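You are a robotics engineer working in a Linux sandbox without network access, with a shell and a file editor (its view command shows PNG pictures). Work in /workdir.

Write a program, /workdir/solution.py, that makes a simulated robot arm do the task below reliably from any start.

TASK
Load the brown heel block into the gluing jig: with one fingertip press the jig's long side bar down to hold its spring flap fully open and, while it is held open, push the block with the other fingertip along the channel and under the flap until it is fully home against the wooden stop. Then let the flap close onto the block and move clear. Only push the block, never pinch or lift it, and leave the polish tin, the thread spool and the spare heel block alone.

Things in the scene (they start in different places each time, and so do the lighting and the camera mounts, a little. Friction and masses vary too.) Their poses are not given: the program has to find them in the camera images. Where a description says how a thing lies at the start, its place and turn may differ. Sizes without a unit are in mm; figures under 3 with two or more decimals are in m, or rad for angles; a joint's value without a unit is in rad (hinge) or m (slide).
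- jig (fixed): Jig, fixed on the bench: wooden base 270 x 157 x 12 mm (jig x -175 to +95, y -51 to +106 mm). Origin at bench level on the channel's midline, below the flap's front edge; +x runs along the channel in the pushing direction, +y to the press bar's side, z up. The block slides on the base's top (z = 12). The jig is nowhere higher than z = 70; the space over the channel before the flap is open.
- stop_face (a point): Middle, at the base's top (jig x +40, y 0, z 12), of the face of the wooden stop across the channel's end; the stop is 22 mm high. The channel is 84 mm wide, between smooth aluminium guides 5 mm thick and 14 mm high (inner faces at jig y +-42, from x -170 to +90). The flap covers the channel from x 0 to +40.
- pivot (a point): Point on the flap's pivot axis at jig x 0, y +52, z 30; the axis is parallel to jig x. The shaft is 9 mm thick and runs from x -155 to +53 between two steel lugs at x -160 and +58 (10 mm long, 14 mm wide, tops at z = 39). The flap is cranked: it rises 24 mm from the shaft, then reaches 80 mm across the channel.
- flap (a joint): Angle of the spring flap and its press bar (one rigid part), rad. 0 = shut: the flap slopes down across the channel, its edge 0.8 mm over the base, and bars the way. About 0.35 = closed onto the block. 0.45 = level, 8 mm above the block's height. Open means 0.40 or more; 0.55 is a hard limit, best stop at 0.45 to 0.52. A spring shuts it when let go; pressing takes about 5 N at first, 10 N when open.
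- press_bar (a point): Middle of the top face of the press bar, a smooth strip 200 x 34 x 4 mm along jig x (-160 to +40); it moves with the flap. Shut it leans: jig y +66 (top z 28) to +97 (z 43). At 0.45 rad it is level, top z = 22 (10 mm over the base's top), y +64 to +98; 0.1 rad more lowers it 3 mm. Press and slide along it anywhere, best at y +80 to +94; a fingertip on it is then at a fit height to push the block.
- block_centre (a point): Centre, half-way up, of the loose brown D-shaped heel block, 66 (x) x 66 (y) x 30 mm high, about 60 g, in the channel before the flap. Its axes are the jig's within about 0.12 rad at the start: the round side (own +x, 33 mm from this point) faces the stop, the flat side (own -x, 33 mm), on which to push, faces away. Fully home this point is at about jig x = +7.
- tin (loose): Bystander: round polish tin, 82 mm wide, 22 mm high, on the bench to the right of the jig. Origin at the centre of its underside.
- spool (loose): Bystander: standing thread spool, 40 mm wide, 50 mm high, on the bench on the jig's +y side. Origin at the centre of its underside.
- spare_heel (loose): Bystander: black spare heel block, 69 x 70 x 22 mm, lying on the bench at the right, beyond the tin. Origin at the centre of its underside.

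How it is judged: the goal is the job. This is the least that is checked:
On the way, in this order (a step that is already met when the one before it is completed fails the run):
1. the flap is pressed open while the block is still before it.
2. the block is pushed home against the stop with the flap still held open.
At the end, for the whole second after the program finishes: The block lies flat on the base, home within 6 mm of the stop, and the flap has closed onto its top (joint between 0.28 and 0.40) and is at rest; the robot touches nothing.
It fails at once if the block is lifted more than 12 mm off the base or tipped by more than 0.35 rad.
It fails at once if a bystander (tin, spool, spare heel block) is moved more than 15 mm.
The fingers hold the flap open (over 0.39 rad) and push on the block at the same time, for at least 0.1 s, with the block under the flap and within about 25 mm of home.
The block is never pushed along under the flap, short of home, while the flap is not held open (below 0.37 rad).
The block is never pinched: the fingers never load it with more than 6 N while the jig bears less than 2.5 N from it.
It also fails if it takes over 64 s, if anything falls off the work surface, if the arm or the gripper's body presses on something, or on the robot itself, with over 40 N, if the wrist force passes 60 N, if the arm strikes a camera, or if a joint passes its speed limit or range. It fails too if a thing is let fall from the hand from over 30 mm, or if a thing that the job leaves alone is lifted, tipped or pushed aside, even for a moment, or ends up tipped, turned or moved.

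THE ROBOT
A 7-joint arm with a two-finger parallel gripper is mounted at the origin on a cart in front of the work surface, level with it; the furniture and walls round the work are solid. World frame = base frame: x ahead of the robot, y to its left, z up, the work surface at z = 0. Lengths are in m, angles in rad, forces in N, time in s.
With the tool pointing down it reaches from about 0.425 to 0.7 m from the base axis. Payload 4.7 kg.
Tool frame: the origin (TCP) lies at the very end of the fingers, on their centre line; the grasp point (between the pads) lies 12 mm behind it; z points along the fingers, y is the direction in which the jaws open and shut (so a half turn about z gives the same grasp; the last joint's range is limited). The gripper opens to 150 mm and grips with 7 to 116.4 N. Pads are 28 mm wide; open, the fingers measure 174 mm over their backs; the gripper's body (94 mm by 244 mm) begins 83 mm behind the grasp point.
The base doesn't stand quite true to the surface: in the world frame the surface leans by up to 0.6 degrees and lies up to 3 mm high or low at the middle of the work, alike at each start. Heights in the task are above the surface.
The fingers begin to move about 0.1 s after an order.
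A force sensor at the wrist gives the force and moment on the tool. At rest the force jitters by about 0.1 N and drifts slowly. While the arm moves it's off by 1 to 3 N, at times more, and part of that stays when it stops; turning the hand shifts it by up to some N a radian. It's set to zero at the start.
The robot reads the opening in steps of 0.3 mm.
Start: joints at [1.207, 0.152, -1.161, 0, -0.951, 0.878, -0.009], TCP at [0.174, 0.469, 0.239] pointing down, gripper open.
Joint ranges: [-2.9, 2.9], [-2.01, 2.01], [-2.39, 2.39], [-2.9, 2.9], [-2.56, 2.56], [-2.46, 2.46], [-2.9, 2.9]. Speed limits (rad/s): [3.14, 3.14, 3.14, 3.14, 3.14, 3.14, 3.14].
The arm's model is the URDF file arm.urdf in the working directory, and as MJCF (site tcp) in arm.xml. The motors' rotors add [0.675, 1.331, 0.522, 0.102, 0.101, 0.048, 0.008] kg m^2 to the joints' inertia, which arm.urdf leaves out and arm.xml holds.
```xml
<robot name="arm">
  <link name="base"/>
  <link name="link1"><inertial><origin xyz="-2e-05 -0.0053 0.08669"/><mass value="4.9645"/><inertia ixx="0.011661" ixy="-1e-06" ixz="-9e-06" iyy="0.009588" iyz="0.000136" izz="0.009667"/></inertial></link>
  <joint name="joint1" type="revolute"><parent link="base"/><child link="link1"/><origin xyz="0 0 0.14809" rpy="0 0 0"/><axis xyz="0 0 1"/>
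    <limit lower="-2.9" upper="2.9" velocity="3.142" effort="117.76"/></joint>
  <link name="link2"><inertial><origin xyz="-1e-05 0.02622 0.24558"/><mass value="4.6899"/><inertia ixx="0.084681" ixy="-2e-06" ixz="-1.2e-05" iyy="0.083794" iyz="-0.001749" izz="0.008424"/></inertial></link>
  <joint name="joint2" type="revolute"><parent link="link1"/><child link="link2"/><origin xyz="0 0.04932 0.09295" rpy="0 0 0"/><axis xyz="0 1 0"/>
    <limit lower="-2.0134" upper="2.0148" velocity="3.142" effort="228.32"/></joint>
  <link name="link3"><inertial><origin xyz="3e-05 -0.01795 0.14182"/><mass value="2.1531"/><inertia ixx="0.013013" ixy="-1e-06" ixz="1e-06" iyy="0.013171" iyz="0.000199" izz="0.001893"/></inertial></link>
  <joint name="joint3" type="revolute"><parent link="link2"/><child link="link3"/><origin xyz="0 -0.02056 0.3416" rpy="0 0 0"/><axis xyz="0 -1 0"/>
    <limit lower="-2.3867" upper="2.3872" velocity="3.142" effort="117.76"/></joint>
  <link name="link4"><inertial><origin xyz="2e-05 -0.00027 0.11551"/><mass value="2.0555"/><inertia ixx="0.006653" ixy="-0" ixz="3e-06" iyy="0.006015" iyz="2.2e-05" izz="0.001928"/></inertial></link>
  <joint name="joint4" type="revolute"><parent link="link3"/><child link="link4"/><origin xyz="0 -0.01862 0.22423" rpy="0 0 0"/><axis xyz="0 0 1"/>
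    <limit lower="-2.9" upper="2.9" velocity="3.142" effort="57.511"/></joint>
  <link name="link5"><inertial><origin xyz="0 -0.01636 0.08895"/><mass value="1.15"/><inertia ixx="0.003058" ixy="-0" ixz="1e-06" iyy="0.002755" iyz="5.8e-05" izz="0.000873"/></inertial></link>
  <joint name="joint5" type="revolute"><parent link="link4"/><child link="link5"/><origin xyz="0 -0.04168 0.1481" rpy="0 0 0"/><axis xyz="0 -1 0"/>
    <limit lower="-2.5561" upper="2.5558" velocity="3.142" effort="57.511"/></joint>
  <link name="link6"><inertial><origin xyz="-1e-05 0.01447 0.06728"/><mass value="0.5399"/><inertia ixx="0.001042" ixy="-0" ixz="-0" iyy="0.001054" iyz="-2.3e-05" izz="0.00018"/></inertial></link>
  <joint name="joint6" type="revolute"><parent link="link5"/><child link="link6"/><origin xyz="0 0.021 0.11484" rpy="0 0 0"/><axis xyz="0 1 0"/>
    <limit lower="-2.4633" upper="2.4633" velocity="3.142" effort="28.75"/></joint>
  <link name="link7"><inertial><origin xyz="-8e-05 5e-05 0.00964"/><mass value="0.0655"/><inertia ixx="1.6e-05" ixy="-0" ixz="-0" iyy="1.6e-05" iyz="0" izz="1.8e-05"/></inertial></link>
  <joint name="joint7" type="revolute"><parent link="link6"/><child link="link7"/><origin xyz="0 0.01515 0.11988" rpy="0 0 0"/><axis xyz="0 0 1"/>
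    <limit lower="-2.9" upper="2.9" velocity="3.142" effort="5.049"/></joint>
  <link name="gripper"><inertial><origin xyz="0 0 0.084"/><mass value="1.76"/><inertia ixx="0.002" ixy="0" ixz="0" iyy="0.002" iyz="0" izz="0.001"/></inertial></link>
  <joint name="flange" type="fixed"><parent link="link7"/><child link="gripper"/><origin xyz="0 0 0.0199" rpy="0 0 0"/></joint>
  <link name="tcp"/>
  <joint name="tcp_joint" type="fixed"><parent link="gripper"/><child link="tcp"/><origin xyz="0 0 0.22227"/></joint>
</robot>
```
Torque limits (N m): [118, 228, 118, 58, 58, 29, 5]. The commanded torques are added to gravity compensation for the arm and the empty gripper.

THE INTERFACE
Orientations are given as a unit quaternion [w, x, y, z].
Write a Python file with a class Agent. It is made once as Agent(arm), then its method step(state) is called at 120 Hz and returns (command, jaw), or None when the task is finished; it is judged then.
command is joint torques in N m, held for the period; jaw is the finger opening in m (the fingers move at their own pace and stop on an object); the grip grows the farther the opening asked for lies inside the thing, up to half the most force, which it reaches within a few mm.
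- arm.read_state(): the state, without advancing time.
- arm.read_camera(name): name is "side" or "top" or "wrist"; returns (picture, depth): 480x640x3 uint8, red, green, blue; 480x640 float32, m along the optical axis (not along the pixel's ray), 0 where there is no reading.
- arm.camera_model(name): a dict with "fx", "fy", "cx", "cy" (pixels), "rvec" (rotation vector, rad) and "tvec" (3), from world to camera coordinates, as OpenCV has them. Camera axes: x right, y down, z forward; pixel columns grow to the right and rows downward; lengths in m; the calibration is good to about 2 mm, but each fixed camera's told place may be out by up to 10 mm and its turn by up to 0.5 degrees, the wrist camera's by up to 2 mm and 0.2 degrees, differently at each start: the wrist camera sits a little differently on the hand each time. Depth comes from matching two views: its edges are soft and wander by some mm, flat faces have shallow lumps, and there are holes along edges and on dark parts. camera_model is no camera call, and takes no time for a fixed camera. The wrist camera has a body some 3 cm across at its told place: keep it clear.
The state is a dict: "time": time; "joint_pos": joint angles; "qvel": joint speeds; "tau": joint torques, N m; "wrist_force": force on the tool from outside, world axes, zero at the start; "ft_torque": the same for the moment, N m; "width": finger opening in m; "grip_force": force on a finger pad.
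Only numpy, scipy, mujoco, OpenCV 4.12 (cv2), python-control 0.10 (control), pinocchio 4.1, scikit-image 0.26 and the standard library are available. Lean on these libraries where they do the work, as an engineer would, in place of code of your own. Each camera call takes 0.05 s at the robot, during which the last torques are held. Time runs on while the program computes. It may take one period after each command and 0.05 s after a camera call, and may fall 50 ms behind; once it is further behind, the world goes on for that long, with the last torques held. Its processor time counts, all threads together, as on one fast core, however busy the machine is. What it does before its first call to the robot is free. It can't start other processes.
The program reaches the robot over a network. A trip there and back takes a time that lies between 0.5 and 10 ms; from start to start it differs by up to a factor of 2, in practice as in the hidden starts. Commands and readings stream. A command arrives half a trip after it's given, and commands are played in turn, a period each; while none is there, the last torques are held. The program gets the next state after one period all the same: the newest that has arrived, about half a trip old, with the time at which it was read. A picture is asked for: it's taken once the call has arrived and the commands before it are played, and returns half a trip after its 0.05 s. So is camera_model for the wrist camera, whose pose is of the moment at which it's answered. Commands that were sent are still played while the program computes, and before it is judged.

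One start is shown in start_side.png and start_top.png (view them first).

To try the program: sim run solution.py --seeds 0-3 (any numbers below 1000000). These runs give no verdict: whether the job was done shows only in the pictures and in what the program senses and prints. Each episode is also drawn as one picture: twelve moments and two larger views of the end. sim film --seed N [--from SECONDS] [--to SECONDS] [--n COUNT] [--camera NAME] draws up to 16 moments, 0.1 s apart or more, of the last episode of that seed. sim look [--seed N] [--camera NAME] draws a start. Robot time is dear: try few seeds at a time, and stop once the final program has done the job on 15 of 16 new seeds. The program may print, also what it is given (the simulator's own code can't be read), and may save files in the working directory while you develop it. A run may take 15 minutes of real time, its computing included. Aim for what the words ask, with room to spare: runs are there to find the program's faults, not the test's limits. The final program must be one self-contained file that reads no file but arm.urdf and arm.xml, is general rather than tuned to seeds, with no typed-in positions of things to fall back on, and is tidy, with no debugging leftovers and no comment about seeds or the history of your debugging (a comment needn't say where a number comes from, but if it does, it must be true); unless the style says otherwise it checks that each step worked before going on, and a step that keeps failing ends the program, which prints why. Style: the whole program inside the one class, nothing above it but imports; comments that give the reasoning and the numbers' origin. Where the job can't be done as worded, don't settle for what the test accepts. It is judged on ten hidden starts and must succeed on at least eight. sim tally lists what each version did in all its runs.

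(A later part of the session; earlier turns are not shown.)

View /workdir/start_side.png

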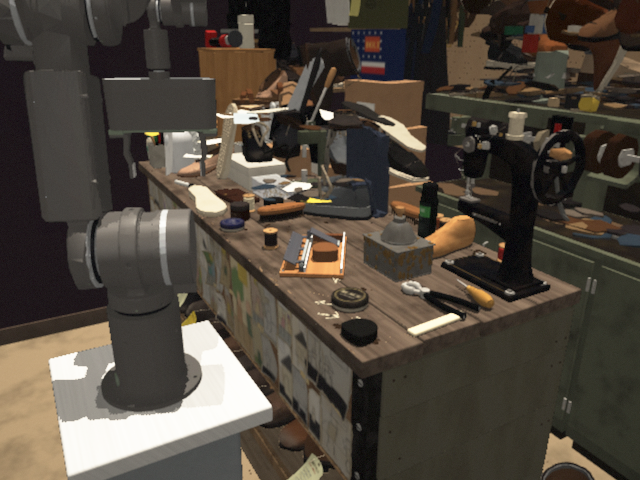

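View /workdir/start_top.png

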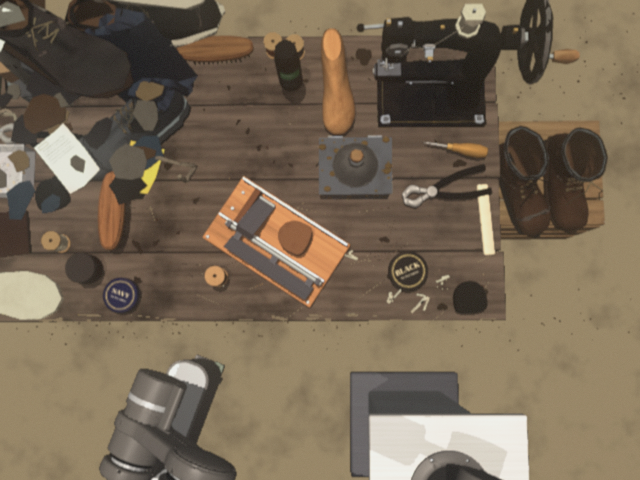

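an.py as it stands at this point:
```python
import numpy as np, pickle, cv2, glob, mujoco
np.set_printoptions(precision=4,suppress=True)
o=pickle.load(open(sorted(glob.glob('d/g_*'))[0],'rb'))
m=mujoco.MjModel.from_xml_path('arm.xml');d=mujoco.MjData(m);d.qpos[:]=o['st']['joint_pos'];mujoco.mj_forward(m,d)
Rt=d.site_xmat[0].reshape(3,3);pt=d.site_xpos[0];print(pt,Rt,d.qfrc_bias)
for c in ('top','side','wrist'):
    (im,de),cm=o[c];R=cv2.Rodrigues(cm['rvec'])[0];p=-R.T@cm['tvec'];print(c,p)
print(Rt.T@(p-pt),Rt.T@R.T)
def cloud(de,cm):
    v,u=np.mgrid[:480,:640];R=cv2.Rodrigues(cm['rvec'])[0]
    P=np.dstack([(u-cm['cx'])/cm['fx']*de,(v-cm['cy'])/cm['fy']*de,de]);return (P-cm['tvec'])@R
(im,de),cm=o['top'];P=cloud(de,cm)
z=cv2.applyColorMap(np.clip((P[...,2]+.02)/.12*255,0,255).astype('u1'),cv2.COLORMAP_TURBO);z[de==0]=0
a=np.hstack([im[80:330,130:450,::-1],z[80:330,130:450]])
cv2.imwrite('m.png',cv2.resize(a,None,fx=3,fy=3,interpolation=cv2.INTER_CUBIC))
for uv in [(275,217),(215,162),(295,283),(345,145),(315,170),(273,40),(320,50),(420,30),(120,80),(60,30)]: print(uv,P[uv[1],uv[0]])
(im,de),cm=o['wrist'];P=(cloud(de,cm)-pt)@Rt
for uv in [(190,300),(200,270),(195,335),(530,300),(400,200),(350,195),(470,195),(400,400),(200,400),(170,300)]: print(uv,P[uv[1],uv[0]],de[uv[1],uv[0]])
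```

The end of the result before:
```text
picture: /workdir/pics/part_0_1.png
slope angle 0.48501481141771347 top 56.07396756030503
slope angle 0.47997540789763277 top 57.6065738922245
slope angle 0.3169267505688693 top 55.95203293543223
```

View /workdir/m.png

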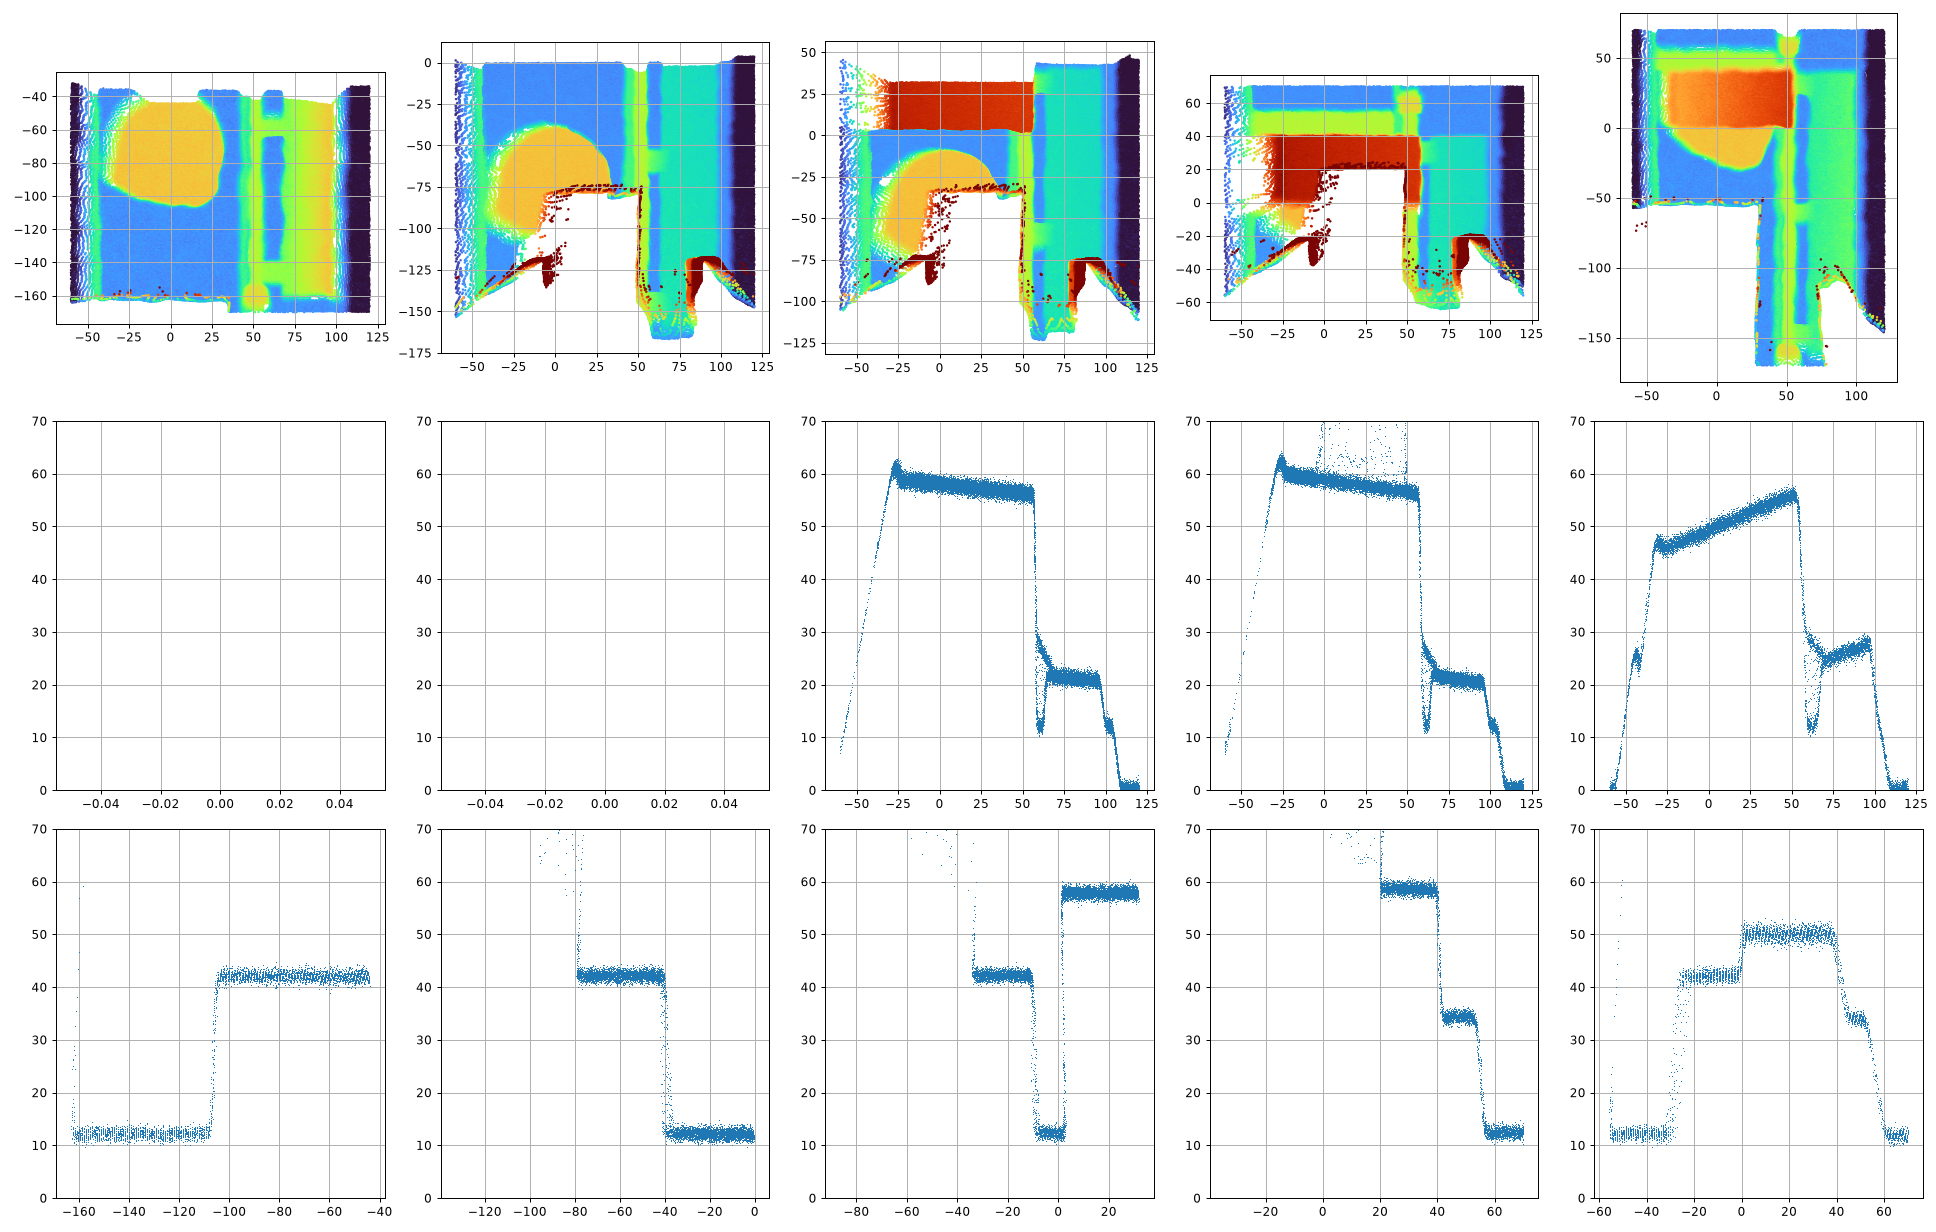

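```bash
cd /workdir; cat > pf.py <<'E'
exec(open('an.py').read().split("(im,de),cm=o['top']")[0])
import matplotlib;matplotlib.use('Agg');import matplotlib.pyplot as Pl
(im,de),cm=o['wrist'];P=((cloud(de,cm)-pt)@Rt*1e3)[de>0]
f,a=Pl.subplots(3,3,figsize=(20,15));a=a.ravel()
a[0].imshow((im[240:360,120:240]/255.)**.5);a[1].imshow((im[240:360,490:610]/255.)**.5)
k=(P[:,2]>-60)&(P[:,2]<5)&(abs(P[:,1])>60)&(abs(P[:,1])<110)&(abs(P[:,0])<30)
a[2].scatter(abs(P[k,1]),-P[k,2],c=P[k,0],s=3,cmap='turbo',vmin=-20,vmax=10);a[2].set_aspect(1);a[2].grid()
log,sh,p,R=pickle.load(open(sorted(glob.glob('d/r_*'))[-1],'rb'));L={k:np.array([l[k] for l in log]) for k in log[0]};t=L['time'];k=(t>12)&(t<24)
for i,j in enumerate([0,1,2,3,4,5]):
    a[3+i].plot(t[k],L['qvel'][k,j]);a[3+i].plot(t[k],np.gradient(L['qd'][:,j])[k]*120);a[3+i].twinx().plot(t[k],L['cmd'][k,j],'k',lw=.6);a[3+i].set_title(j+1)
Pl.tight_layout();Pl.savefig('m.png',dpi=95)
E
python3 pf.py >/dev/null
```

View /workdir/m.png

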